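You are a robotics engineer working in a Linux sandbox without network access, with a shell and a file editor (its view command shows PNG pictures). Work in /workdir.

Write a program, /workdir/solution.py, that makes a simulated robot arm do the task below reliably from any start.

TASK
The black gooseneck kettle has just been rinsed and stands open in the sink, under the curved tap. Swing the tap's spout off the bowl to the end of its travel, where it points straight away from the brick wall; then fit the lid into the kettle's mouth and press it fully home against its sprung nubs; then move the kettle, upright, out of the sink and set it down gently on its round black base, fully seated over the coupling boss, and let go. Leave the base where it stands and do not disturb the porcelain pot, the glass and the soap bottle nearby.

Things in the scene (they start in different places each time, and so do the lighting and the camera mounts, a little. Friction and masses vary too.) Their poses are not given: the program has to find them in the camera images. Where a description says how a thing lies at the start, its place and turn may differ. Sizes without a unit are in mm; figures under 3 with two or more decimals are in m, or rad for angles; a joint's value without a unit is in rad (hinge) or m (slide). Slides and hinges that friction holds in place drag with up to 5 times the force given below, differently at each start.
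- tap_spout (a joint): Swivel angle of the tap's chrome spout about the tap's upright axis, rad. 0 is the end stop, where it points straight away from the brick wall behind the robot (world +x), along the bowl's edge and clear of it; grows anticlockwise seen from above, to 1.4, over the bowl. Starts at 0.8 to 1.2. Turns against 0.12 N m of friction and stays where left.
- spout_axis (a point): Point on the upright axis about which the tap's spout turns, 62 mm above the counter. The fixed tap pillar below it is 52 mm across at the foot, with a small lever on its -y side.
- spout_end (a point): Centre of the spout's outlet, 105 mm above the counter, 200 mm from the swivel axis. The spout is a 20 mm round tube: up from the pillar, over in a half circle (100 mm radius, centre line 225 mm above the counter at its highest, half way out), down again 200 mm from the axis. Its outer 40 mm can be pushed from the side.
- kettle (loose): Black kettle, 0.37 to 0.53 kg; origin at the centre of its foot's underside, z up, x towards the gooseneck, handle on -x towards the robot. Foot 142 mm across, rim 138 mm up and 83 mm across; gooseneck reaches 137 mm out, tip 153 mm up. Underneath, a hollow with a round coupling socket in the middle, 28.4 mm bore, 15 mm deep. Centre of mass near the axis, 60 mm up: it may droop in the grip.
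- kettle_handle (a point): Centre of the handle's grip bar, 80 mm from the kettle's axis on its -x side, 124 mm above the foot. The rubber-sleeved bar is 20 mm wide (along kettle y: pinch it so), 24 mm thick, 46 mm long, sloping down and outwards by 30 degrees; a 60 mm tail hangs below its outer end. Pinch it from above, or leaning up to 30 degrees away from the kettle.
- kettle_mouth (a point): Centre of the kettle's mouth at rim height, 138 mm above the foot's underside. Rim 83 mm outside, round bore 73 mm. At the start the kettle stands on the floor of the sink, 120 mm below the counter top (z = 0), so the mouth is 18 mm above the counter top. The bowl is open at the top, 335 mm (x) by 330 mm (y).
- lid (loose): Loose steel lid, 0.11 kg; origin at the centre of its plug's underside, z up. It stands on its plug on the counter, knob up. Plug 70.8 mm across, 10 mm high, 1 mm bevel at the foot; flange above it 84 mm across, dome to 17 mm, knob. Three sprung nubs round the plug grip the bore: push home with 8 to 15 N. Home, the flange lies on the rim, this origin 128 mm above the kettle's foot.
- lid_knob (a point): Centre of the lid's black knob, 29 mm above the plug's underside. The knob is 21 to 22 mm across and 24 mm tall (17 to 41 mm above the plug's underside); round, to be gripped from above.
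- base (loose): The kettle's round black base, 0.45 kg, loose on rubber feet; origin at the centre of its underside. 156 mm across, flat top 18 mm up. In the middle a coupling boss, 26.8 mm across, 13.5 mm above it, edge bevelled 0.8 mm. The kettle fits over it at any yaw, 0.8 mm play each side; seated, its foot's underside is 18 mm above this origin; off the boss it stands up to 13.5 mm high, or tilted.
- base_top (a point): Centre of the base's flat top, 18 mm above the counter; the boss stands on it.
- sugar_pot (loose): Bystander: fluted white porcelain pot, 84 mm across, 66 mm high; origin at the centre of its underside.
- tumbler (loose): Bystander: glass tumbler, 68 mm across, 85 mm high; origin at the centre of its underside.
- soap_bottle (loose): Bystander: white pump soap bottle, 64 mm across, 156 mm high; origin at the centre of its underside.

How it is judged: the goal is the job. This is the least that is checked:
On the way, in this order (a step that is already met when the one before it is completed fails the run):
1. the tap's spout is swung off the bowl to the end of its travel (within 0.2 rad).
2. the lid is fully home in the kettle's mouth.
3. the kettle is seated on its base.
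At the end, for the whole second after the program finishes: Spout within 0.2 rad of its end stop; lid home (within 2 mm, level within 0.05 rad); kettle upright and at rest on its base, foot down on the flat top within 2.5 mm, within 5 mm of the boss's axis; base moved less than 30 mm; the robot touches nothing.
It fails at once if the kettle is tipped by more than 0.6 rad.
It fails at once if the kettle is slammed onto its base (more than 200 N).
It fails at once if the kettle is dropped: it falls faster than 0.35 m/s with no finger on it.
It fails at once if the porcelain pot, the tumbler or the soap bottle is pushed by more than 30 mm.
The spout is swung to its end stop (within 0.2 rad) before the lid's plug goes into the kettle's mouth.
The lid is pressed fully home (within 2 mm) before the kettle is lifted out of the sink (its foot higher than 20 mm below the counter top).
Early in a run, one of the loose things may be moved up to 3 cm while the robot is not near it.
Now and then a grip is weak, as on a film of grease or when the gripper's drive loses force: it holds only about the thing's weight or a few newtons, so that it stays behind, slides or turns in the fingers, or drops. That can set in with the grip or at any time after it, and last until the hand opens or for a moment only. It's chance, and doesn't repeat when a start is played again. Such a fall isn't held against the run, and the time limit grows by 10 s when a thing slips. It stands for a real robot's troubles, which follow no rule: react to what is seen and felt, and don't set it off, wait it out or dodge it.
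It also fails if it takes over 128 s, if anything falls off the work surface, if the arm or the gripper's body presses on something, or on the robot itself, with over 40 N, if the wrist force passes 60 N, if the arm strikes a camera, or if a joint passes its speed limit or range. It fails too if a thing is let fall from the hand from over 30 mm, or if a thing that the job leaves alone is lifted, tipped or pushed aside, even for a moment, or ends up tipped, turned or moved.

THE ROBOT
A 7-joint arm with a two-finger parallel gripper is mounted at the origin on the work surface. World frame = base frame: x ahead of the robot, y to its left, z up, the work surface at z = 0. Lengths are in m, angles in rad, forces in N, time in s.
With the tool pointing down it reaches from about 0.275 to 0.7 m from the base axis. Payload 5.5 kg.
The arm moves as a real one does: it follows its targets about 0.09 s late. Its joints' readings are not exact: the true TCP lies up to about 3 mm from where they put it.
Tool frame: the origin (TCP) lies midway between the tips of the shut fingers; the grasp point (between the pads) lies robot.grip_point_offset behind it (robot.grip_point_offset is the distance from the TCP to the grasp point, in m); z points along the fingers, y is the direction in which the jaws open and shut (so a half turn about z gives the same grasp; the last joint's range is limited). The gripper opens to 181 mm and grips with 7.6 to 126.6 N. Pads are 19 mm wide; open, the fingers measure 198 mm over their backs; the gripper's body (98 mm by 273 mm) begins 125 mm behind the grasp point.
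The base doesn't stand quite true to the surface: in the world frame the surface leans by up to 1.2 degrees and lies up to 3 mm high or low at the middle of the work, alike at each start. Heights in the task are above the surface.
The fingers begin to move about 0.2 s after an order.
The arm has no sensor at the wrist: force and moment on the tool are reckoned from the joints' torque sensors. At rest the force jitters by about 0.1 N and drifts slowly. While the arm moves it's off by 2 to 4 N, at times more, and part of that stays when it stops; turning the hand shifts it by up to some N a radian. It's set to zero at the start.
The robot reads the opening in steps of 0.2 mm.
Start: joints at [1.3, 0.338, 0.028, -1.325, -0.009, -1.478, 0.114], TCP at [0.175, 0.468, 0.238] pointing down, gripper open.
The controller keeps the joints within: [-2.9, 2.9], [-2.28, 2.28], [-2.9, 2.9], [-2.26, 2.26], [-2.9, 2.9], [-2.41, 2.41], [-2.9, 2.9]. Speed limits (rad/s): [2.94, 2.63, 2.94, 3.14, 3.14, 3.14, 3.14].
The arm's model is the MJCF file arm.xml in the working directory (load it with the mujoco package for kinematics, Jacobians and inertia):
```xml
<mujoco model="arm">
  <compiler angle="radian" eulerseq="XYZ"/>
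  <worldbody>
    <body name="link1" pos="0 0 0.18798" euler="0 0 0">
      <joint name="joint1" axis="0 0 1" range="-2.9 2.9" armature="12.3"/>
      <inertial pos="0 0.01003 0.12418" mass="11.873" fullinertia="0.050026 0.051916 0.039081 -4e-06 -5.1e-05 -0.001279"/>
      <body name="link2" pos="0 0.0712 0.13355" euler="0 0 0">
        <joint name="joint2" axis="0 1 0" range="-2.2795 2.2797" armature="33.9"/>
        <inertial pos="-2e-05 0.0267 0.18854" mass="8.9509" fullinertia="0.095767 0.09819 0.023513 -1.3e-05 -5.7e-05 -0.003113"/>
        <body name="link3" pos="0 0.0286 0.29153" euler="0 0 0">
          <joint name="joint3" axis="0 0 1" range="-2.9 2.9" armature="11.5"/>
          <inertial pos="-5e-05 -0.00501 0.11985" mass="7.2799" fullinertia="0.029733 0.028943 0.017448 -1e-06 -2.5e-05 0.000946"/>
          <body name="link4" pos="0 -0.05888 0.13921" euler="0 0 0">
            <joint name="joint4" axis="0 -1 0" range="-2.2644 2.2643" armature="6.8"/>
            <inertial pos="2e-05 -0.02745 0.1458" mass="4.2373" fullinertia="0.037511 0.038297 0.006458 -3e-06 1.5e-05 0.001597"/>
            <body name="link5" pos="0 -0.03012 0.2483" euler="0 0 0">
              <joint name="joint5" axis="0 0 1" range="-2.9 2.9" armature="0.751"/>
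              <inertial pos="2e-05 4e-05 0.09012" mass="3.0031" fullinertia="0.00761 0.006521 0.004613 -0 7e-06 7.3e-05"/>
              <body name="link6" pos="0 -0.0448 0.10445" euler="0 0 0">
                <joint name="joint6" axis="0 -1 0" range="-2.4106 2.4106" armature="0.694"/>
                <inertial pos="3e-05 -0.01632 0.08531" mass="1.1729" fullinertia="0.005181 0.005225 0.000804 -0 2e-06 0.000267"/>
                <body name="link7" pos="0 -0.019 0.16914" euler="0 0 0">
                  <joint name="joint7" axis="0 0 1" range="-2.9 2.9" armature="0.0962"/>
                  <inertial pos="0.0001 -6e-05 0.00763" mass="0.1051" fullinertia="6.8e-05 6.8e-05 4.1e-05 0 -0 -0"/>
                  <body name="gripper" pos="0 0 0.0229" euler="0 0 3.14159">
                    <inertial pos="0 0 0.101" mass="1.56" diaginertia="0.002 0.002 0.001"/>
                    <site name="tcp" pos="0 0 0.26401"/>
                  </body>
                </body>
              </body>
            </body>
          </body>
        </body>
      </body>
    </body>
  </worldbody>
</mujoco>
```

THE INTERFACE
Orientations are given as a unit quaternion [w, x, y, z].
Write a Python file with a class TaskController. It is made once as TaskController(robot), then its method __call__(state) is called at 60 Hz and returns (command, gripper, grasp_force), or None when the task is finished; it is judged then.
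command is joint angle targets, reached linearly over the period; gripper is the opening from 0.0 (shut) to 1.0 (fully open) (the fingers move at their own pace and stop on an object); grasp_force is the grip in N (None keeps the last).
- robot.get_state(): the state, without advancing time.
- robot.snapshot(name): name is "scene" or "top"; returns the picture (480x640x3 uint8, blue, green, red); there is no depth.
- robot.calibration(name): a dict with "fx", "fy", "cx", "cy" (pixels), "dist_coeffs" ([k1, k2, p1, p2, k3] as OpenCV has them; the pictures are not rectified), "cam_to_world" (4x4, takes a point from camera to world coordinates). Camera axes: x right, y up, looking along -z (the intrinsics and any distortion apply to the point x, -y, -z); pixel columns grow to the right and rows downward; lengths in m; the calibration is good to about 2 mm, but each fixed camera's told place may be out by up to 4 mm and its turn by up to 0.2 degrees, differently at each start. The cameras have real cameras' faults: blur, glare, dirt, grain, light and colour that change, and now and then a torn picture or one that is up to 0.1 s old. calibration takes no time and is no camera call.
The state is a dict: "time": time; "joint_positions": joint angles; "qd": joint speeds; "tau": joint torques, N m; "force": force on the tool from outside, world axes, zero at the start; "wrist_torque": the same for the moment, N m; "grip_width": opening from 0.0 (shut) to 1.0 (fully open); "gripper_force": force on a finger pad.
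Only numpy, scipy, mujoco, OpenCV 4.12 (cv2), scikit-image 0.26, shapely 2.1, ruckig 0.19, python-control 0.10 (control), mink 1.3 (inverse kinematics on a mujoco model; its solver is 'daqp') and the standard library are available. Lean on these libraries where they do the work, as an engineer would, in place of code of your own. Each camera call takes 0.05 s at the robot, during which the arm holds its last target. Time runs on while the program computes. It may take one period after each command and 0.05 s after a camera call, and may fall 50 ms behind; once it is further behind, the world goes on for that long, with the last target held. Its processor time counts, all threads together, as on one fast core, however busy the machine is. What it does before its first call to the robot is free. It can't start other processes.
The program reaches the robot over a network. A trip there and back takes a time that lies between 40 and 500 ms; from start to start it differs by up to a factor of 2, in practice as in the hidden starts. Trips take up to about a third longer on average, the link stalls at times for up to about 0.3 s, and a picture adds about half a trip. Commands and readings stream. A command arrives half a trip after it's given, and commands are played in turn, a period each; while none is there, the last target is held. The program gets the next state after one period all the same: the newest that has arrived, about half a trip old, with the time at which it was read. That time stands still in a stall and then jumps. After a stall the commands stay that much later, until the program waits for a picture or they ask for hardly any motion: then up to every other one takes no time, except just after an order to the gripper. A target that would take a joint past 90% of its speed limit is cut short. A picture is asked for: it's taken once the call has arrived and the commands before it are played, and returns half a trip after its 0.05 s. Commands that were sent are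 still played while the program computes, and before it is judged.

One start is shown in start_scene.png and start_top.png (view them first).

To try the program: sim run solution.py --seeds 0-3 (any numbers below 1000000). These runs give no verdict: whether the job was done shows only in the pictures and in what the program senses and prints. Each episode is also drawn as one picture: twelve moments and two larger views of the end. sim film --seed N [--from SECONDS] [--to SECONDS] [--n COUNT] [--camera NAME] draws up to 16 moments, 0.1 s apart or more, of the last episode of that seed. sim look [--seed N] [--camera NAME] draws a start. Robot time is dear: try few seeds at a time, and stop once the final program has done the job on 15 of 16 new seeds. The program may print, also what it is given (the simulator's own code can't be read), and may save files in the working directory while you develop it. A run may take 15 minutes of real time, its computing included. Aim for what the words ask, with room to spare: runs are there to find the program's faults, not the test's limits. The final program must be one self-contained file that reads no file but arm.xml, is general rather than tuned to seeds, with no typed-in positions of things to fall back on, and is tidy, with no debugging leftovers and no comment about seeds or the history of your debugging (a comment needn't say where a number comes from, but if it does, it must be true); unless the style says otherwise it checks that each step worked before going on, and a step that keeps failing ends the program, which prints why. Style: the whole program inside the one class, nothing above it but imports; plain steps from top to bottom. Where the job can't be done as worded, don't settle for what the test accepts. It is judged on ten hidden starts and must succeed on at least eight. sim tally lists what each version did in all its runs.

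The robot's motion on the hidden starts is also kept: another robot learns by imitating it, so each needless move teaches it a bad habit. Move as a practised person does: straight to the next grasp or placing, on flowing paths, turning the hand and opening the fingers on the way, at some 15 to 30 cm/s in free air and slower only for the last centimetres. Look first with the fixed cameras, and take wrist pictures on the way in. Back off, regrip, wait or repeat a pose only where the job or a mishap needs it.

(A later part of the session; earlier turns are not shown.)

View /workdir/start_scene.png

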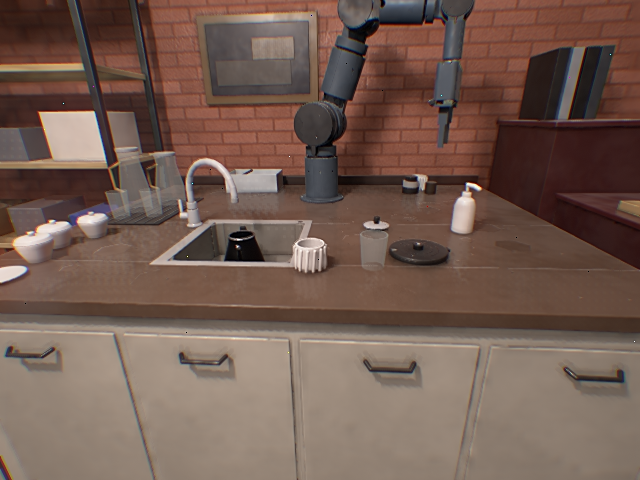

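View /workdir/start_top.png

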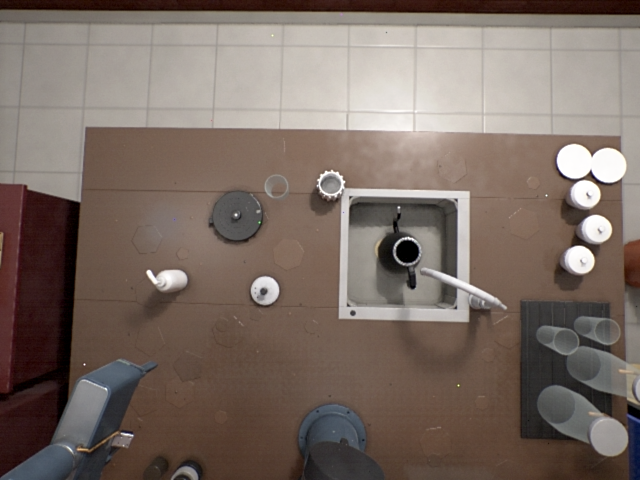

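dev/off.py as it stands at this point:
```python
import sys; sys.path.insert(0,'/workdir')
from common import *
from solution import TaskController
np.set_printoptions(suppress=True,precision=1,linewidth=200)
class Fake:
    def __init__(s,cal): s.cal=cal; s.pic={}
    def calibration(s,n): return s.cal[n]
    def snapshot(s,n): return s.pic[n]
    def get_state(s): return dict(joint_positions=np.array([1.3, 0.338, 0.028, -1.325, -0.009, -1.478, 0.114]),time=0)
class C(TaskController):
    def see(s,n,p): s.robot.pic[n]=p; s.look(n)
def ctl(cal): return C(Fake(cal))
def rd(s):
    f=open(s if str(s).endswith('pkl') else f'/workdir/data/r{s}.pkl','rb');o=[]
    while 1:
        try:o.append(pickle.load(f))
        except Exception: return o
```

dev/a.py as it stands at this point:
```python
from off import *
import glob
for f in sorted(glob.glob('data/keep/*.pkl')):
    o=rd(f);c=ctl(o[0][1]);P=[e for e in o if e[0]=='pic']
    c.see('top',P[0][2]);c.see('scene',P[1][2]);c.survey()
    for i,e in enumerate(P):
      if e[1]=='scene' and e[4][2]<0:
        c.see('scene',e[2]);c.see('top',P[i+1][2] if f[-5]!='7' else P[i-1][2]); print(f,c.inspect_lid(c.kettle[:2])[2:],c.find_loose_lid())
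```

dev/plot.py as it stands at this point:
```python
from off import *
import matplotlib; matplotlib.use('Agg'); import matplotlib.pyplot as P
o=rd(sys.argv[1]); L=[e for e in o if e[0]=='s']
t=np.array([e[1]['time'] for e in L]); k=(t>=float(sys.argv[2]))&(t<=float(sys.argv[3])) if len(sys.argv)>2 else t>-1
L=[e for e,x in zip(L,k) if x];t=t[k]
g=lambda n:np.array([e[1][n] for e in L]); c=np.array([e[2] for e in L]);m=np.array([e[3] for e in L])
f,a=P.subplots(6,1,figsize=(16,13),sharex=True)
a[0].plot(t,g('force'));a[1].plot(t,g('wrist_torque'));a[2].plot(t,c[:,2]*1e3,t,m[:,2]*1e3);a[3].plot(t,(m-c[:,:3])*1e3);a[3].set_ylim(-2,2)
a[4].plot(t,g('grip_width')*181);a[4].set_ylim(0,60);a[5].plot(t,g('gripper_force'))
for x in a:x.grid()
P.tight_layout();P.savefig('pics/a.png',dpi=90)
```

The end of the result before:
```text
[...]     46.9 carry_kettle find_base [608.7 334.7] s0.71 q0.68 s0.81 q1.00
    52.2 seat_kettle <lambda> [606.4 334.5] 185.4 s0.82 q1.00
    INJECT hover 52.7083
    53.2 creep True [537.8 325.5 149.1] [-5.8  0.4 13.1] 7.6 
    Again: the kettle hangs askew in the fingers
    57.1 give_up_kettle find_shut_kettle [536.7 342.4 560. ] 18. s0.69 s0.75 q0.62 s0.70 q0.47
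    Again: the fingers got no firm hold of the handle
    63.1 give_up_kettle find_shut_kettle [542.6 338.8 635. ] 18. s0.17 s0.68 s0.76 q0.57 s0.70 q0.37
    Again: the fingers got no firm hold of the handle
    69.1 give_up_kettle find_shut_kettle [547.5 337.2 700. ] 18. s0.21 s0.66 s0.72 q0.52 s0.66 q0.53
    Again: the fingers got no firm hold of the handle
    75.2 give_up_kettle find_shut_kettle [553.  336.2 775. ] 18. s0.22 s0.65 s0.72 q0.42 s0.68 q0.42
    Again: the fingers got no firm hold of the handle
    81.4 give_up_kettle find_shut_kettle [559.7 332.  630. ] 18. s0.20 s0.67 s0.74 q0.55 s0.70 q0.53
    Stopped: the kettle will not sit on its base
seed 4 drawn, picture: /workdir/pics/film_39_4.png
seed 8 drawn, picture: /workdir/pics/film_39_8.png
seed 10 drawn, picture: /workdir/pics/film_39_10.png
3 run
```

```bash
cd /workdir; for s in 4 8 10; do cp data/r$s.pkl data/keep/c$s.pkl; done; cat > dev/a.py <<'E'
from off import *
from scipy.spatial.transform import Rotation
ims=[]
for f in['a2','c10','c8','b5']:
    o=rd(f'data/keep/{f}.pkl');c=ctl(o[0][1]);P=[e for e in o if e[0]=='pic']
    c.see('top',P[0][2]);c.see('scene',P[1][2]);c.survey()
    for e in P:
      if abs(e[4][4]+.25)<.01:
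        c.see('top',e[2]);c.state=e[3];off=c.find_held_lid();turn=Rotation.from_euler('x',.25);ce=c.tcp()+turn.apply([0,0,-.0125])
        u=c.project('top',ce);o_=u.astype(int)-24;im=cv2.resize(e[2][o_[1]:o_[1]+48,o_[0]:o_[0]+48],None,fx=8,fy=8,interpolation=cv2.INTER_CUBIC)
        for p in c.project('top',turn.apply(c.circle(0,.0423))+ce+[*off,0])[::2]: cv2.circle(im,tuple(((p-o_+.5)*8).astype(int)),1,(0,0,255),-1)
        ims.append(im);print(f,off*1e3)
cv2.imwrite('pics/b.png',np.hstack(ims))
E
python dev/a.py; python dev/plot.py 10 11.5 21; cp pics/a.png pics/c.png;python dev/plot.py 4 25 30; sim film --seed 10 --from 13 --to 19.5 --n 16;  sim film --seed 4 --from 26 --to 27.7 --n 8; sim film --seed 10 --from 52.6 --to 61 --n 12
```

View /workdir/pics/b.png

View /workdir/pics/c.png

View /workdir/pics/a.png

```text
a2 [ 1.3 -5.6]
c10 [-3.3 -5.3]
c10 [-2.5 -0.2]
c8 [-1.2 -1.4]
b5 [0.7 0.6]
picture: /workdir/pics/part_1_10.png
picture: /workdir/pics/part_2_4.png
picture: /workdir/pics/part_3_10.png
```

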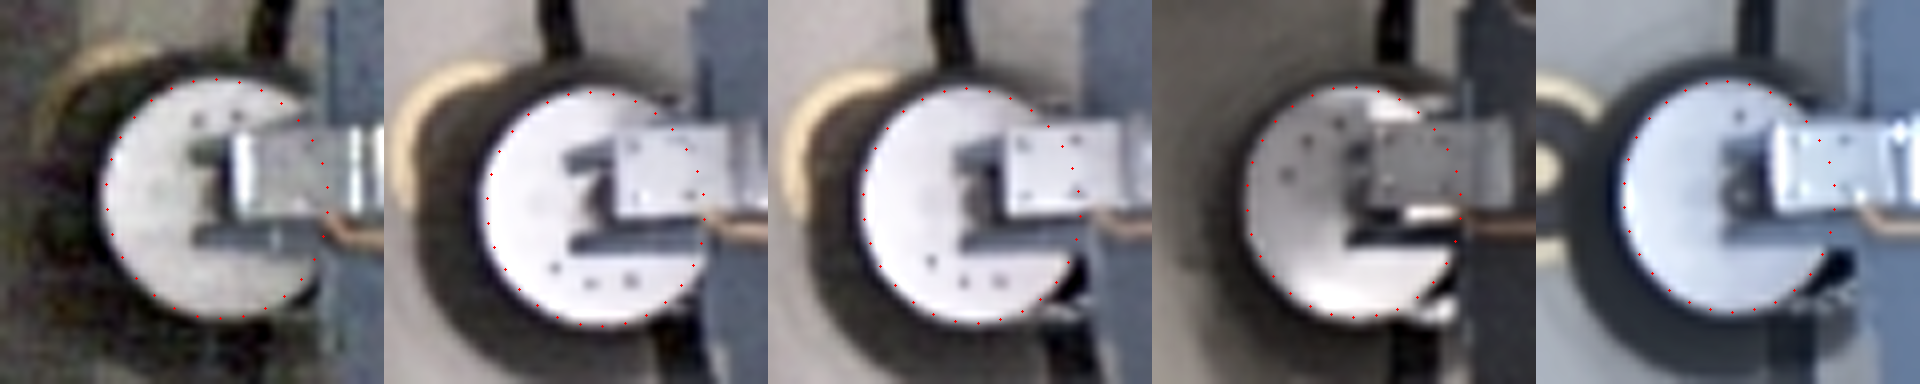

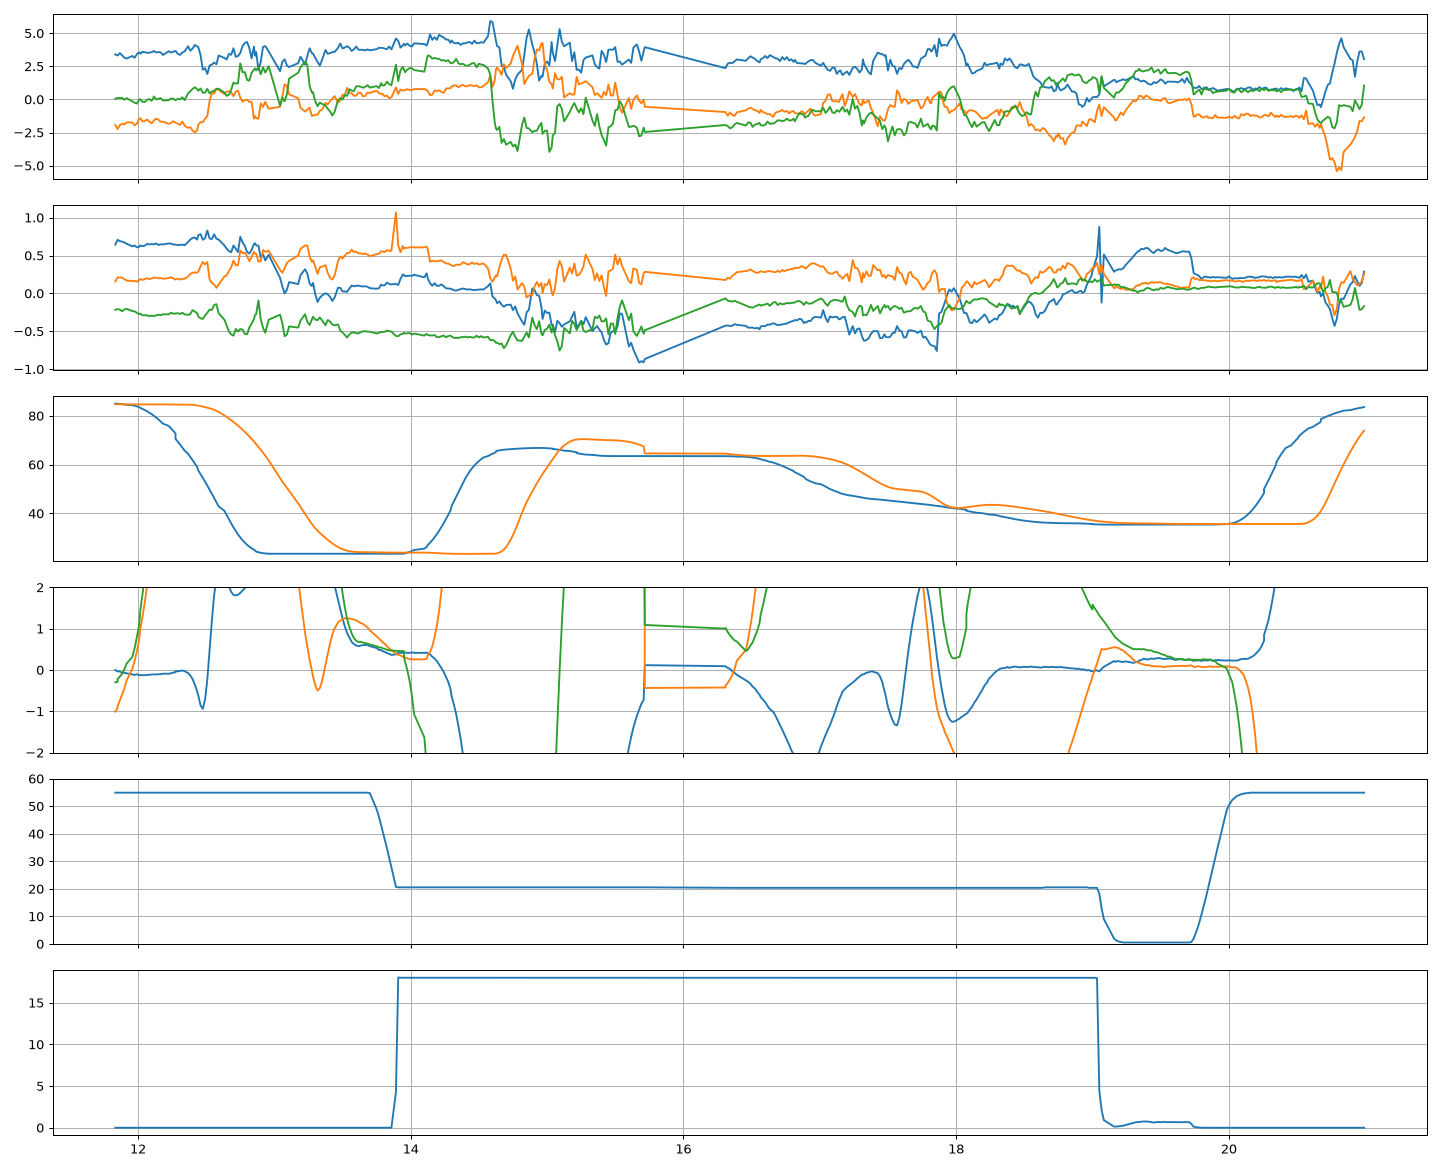

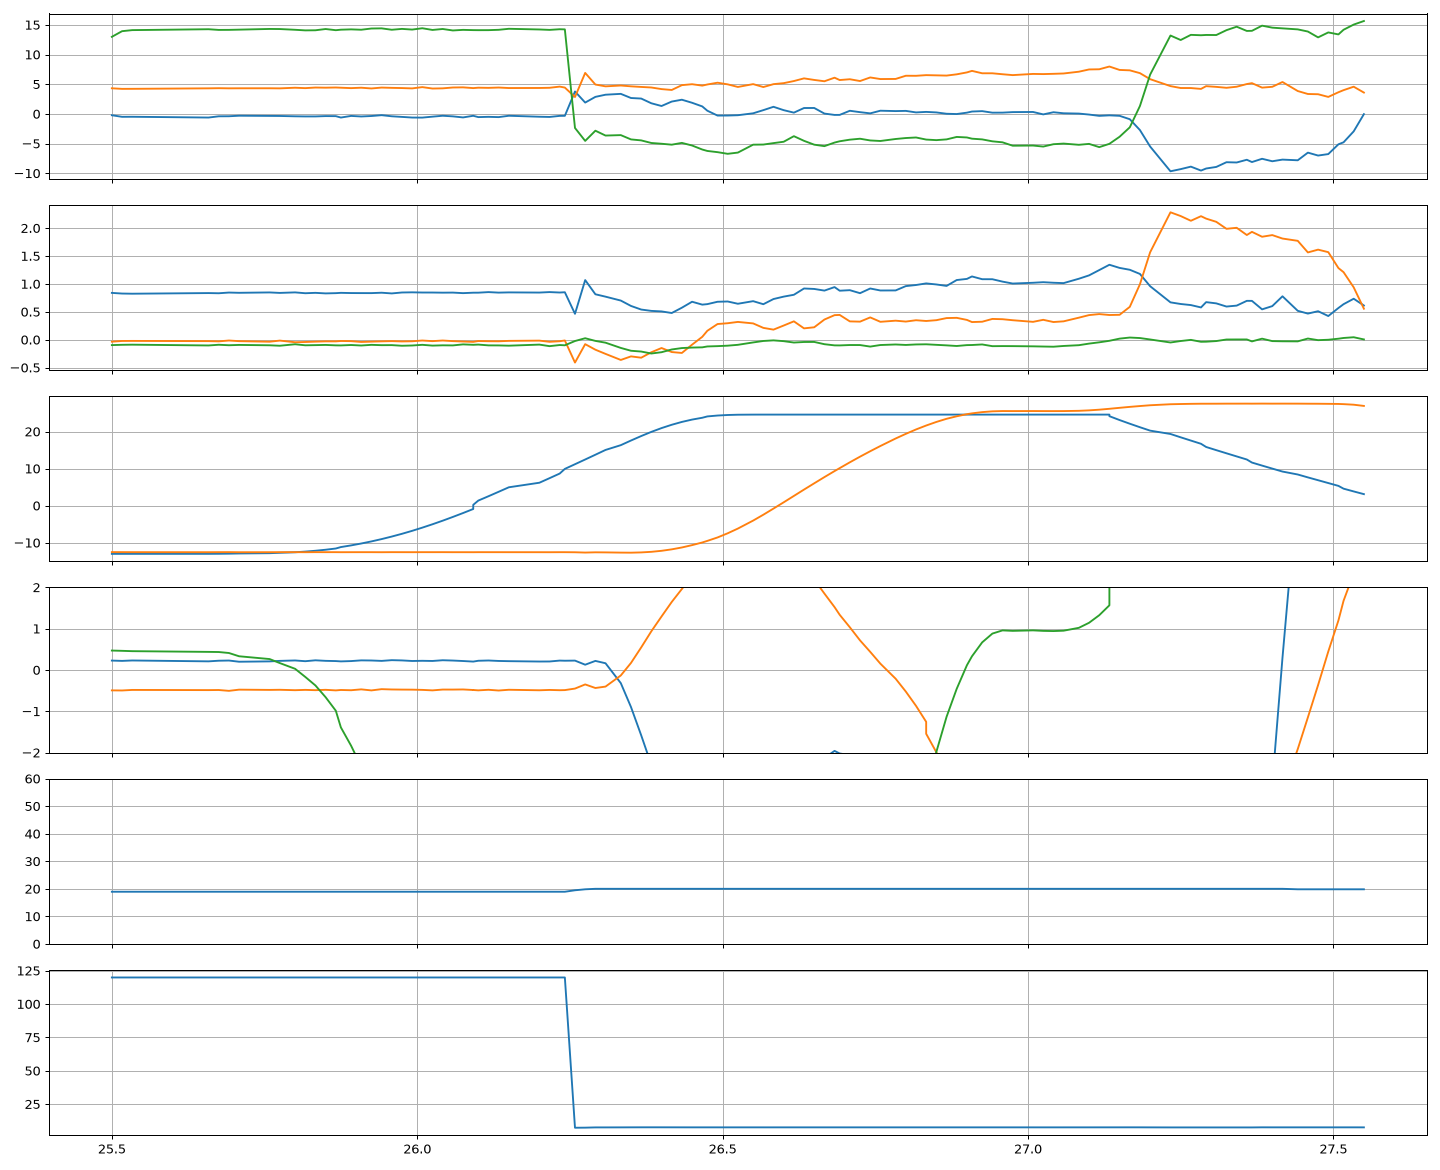

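View /workdir/pics/part_3_10.png

View /workdir/pics/part_2_4.png

```bash
cd /workdir; cat > dev/a.py <<'E'
from off import *
import glob
from scipy.spatial.transform import Rotation
for f in sorted(glob.glob('data/keep/*.pkl')):
    o=rd(f);c=ctl(o[0][1]);P=[e for e in o if e[0]=='pic']
    c.see('top',P[0][2]);c.see('scene',P[1][2]);c.survey()
    for e in P:
      if abs(e[4][4]+.25)<.01 and e[1]=='top':
        c.see('top',e[2]);c.state=e[3];off=c.find_held_lid();turn=Rotation.from_euler('x',.25);ce=c.tcp()+turn.apply([0,0,-.0125])
        p,q=c.fit([("top","cool","bright",lambda p:Rotation.from_euler('x',p[3]*100).apply(c.circle(0,p[2]))+[p[0],p[1],ce[2]])],[*(ce[:2]+off),.0425,.002])
        qs=[c.fit([("top","cool","bright",lambda p:Rotation.from_euler('x',a).apply(c.circle(0,p[2]))+[p[0],p[1],ce[2]])],[*(ce[:2]+off),.0425])[1] for a in(.25,0)]
        print(f,off*1e3,(off+c.shift)[1].round(4),(p[:2]-ce[:2])*1e3,'r %.1f tilt %.2f q %.2f'%(p[2]*1e3,p[3]*100,q),np.array(qs)*100)
E
python dev/a.py
```

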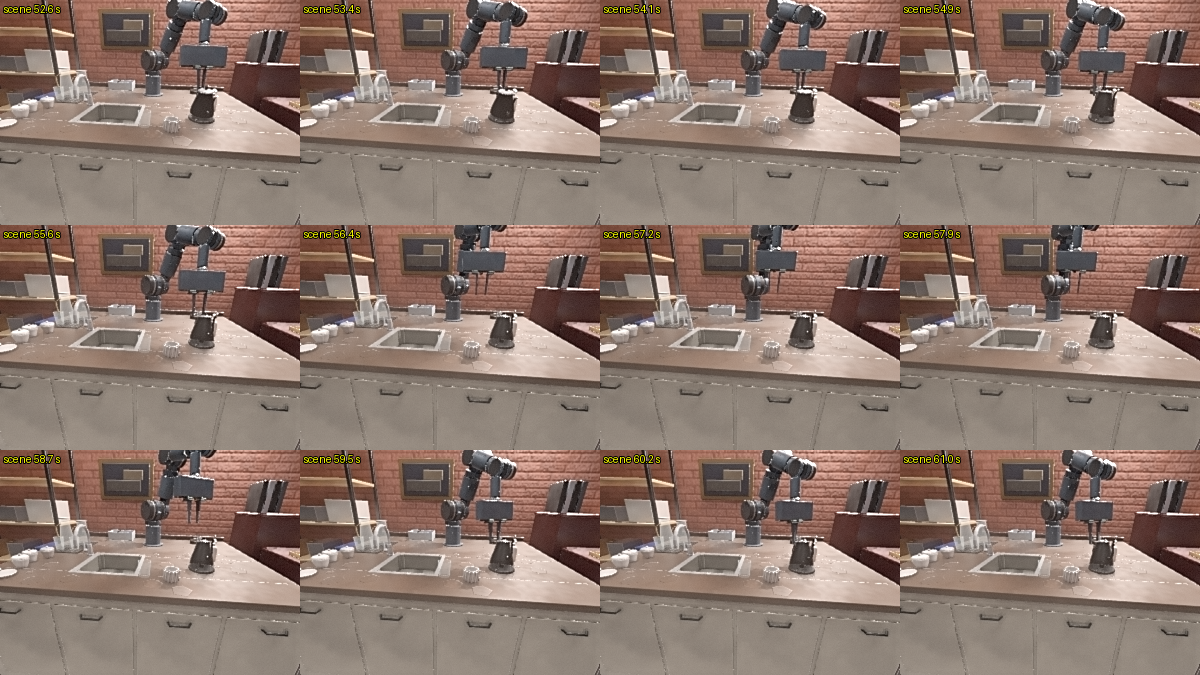

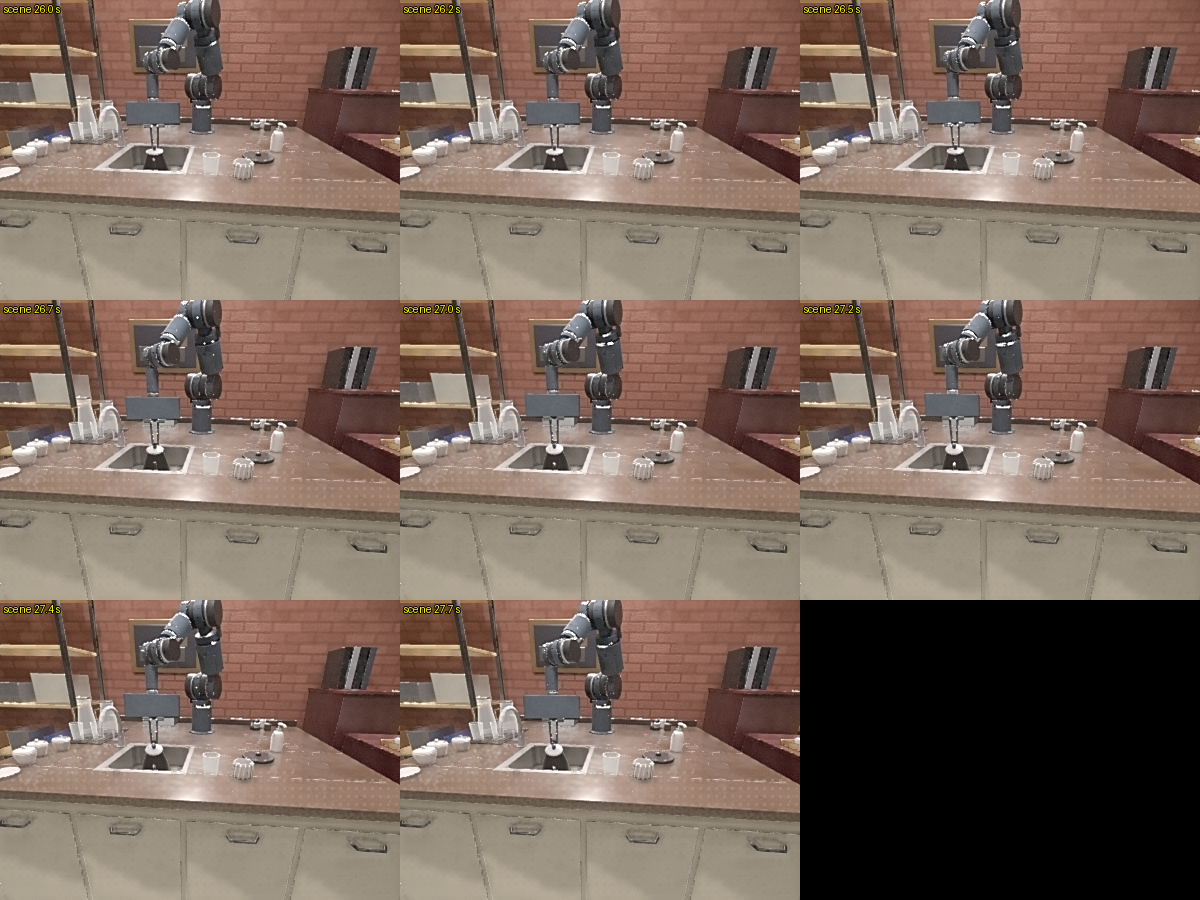

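```text
data/keep/a0.pkl [-0.5  0.1] -0.0003 [-0.4  0.1] r 42.5 tilt 0.23 q 0.73 [78.3 68.3]
data/keep/a1.pkl [-1.8  3.2] -0.0 [-1.7  3.2] r 42.1 tilt 0.22 q 0.82 [81.7 65. ]
data/keep/a2.pkl [ 1.3 -5.6] -0.0049 [ 1.6 -7. ] r 42.3 tilt 0.00 q 0.77 [65.  76.7]
data/keep/a3.pkl [ 0.3 -3. ] -0.0019 [ 0.5 -3.1] r 42.9 tilt 0.24 q 0.83 [83.3 75. ]
data/keep/a7.pkl [-0.1 -1.1] -0.0004 [-0.2 -1.1] r 42.8 tilt 0.24 q 0.82 [83.3 71.7]
data/keep/b11.pkl [-4.   4.5] 0.0005 [-4.1  4.4] r 43.3 tilt 0.23 q 0.78 [75.  61.7]
data/keep/b13.pkl [ 3.6 -1.4] -0.0012 [ 3.5 -1.8] r 42.4 tilt 0.19 q 0.80 [81.7 71.7]
data/keep/b5.pkl [0.7 0.6] -0.0015 [0.7 0.4] r 42.6 tilt 0.20 q 0.83 [85. 70.]
data/keep/b6.pkl [0.6 1.9] -0.0002 [0.6 1.8] r 42.1 tilt 0.21 q 0.85 [88.3 68.3]
data/keep/c10.pkl [-3.3 -5.3] -0.0056 [-2.8 -6.1] r 42.5 tilt 0.02 q 0.83 [60.  81.7]
data/keep/c10.pkl [-2.5 -0.2] -0.0006 [-2.4 -0.5] r 42.7 tilt 0.21 q 0.83 [83.3 71.7]
data/keep/c4.pkl [-1.5  0.7] 0.0001 [-1.5  1.1] r 42.1 tilt 0.28 q 0.80 [81.7 70. ]
data/keep/c8.pkl [-1.2 -1.4] -0.001 [-1.2 -1.4] r 42.7 tilt 0.23 q 0.80 [81.7 65. ]
```

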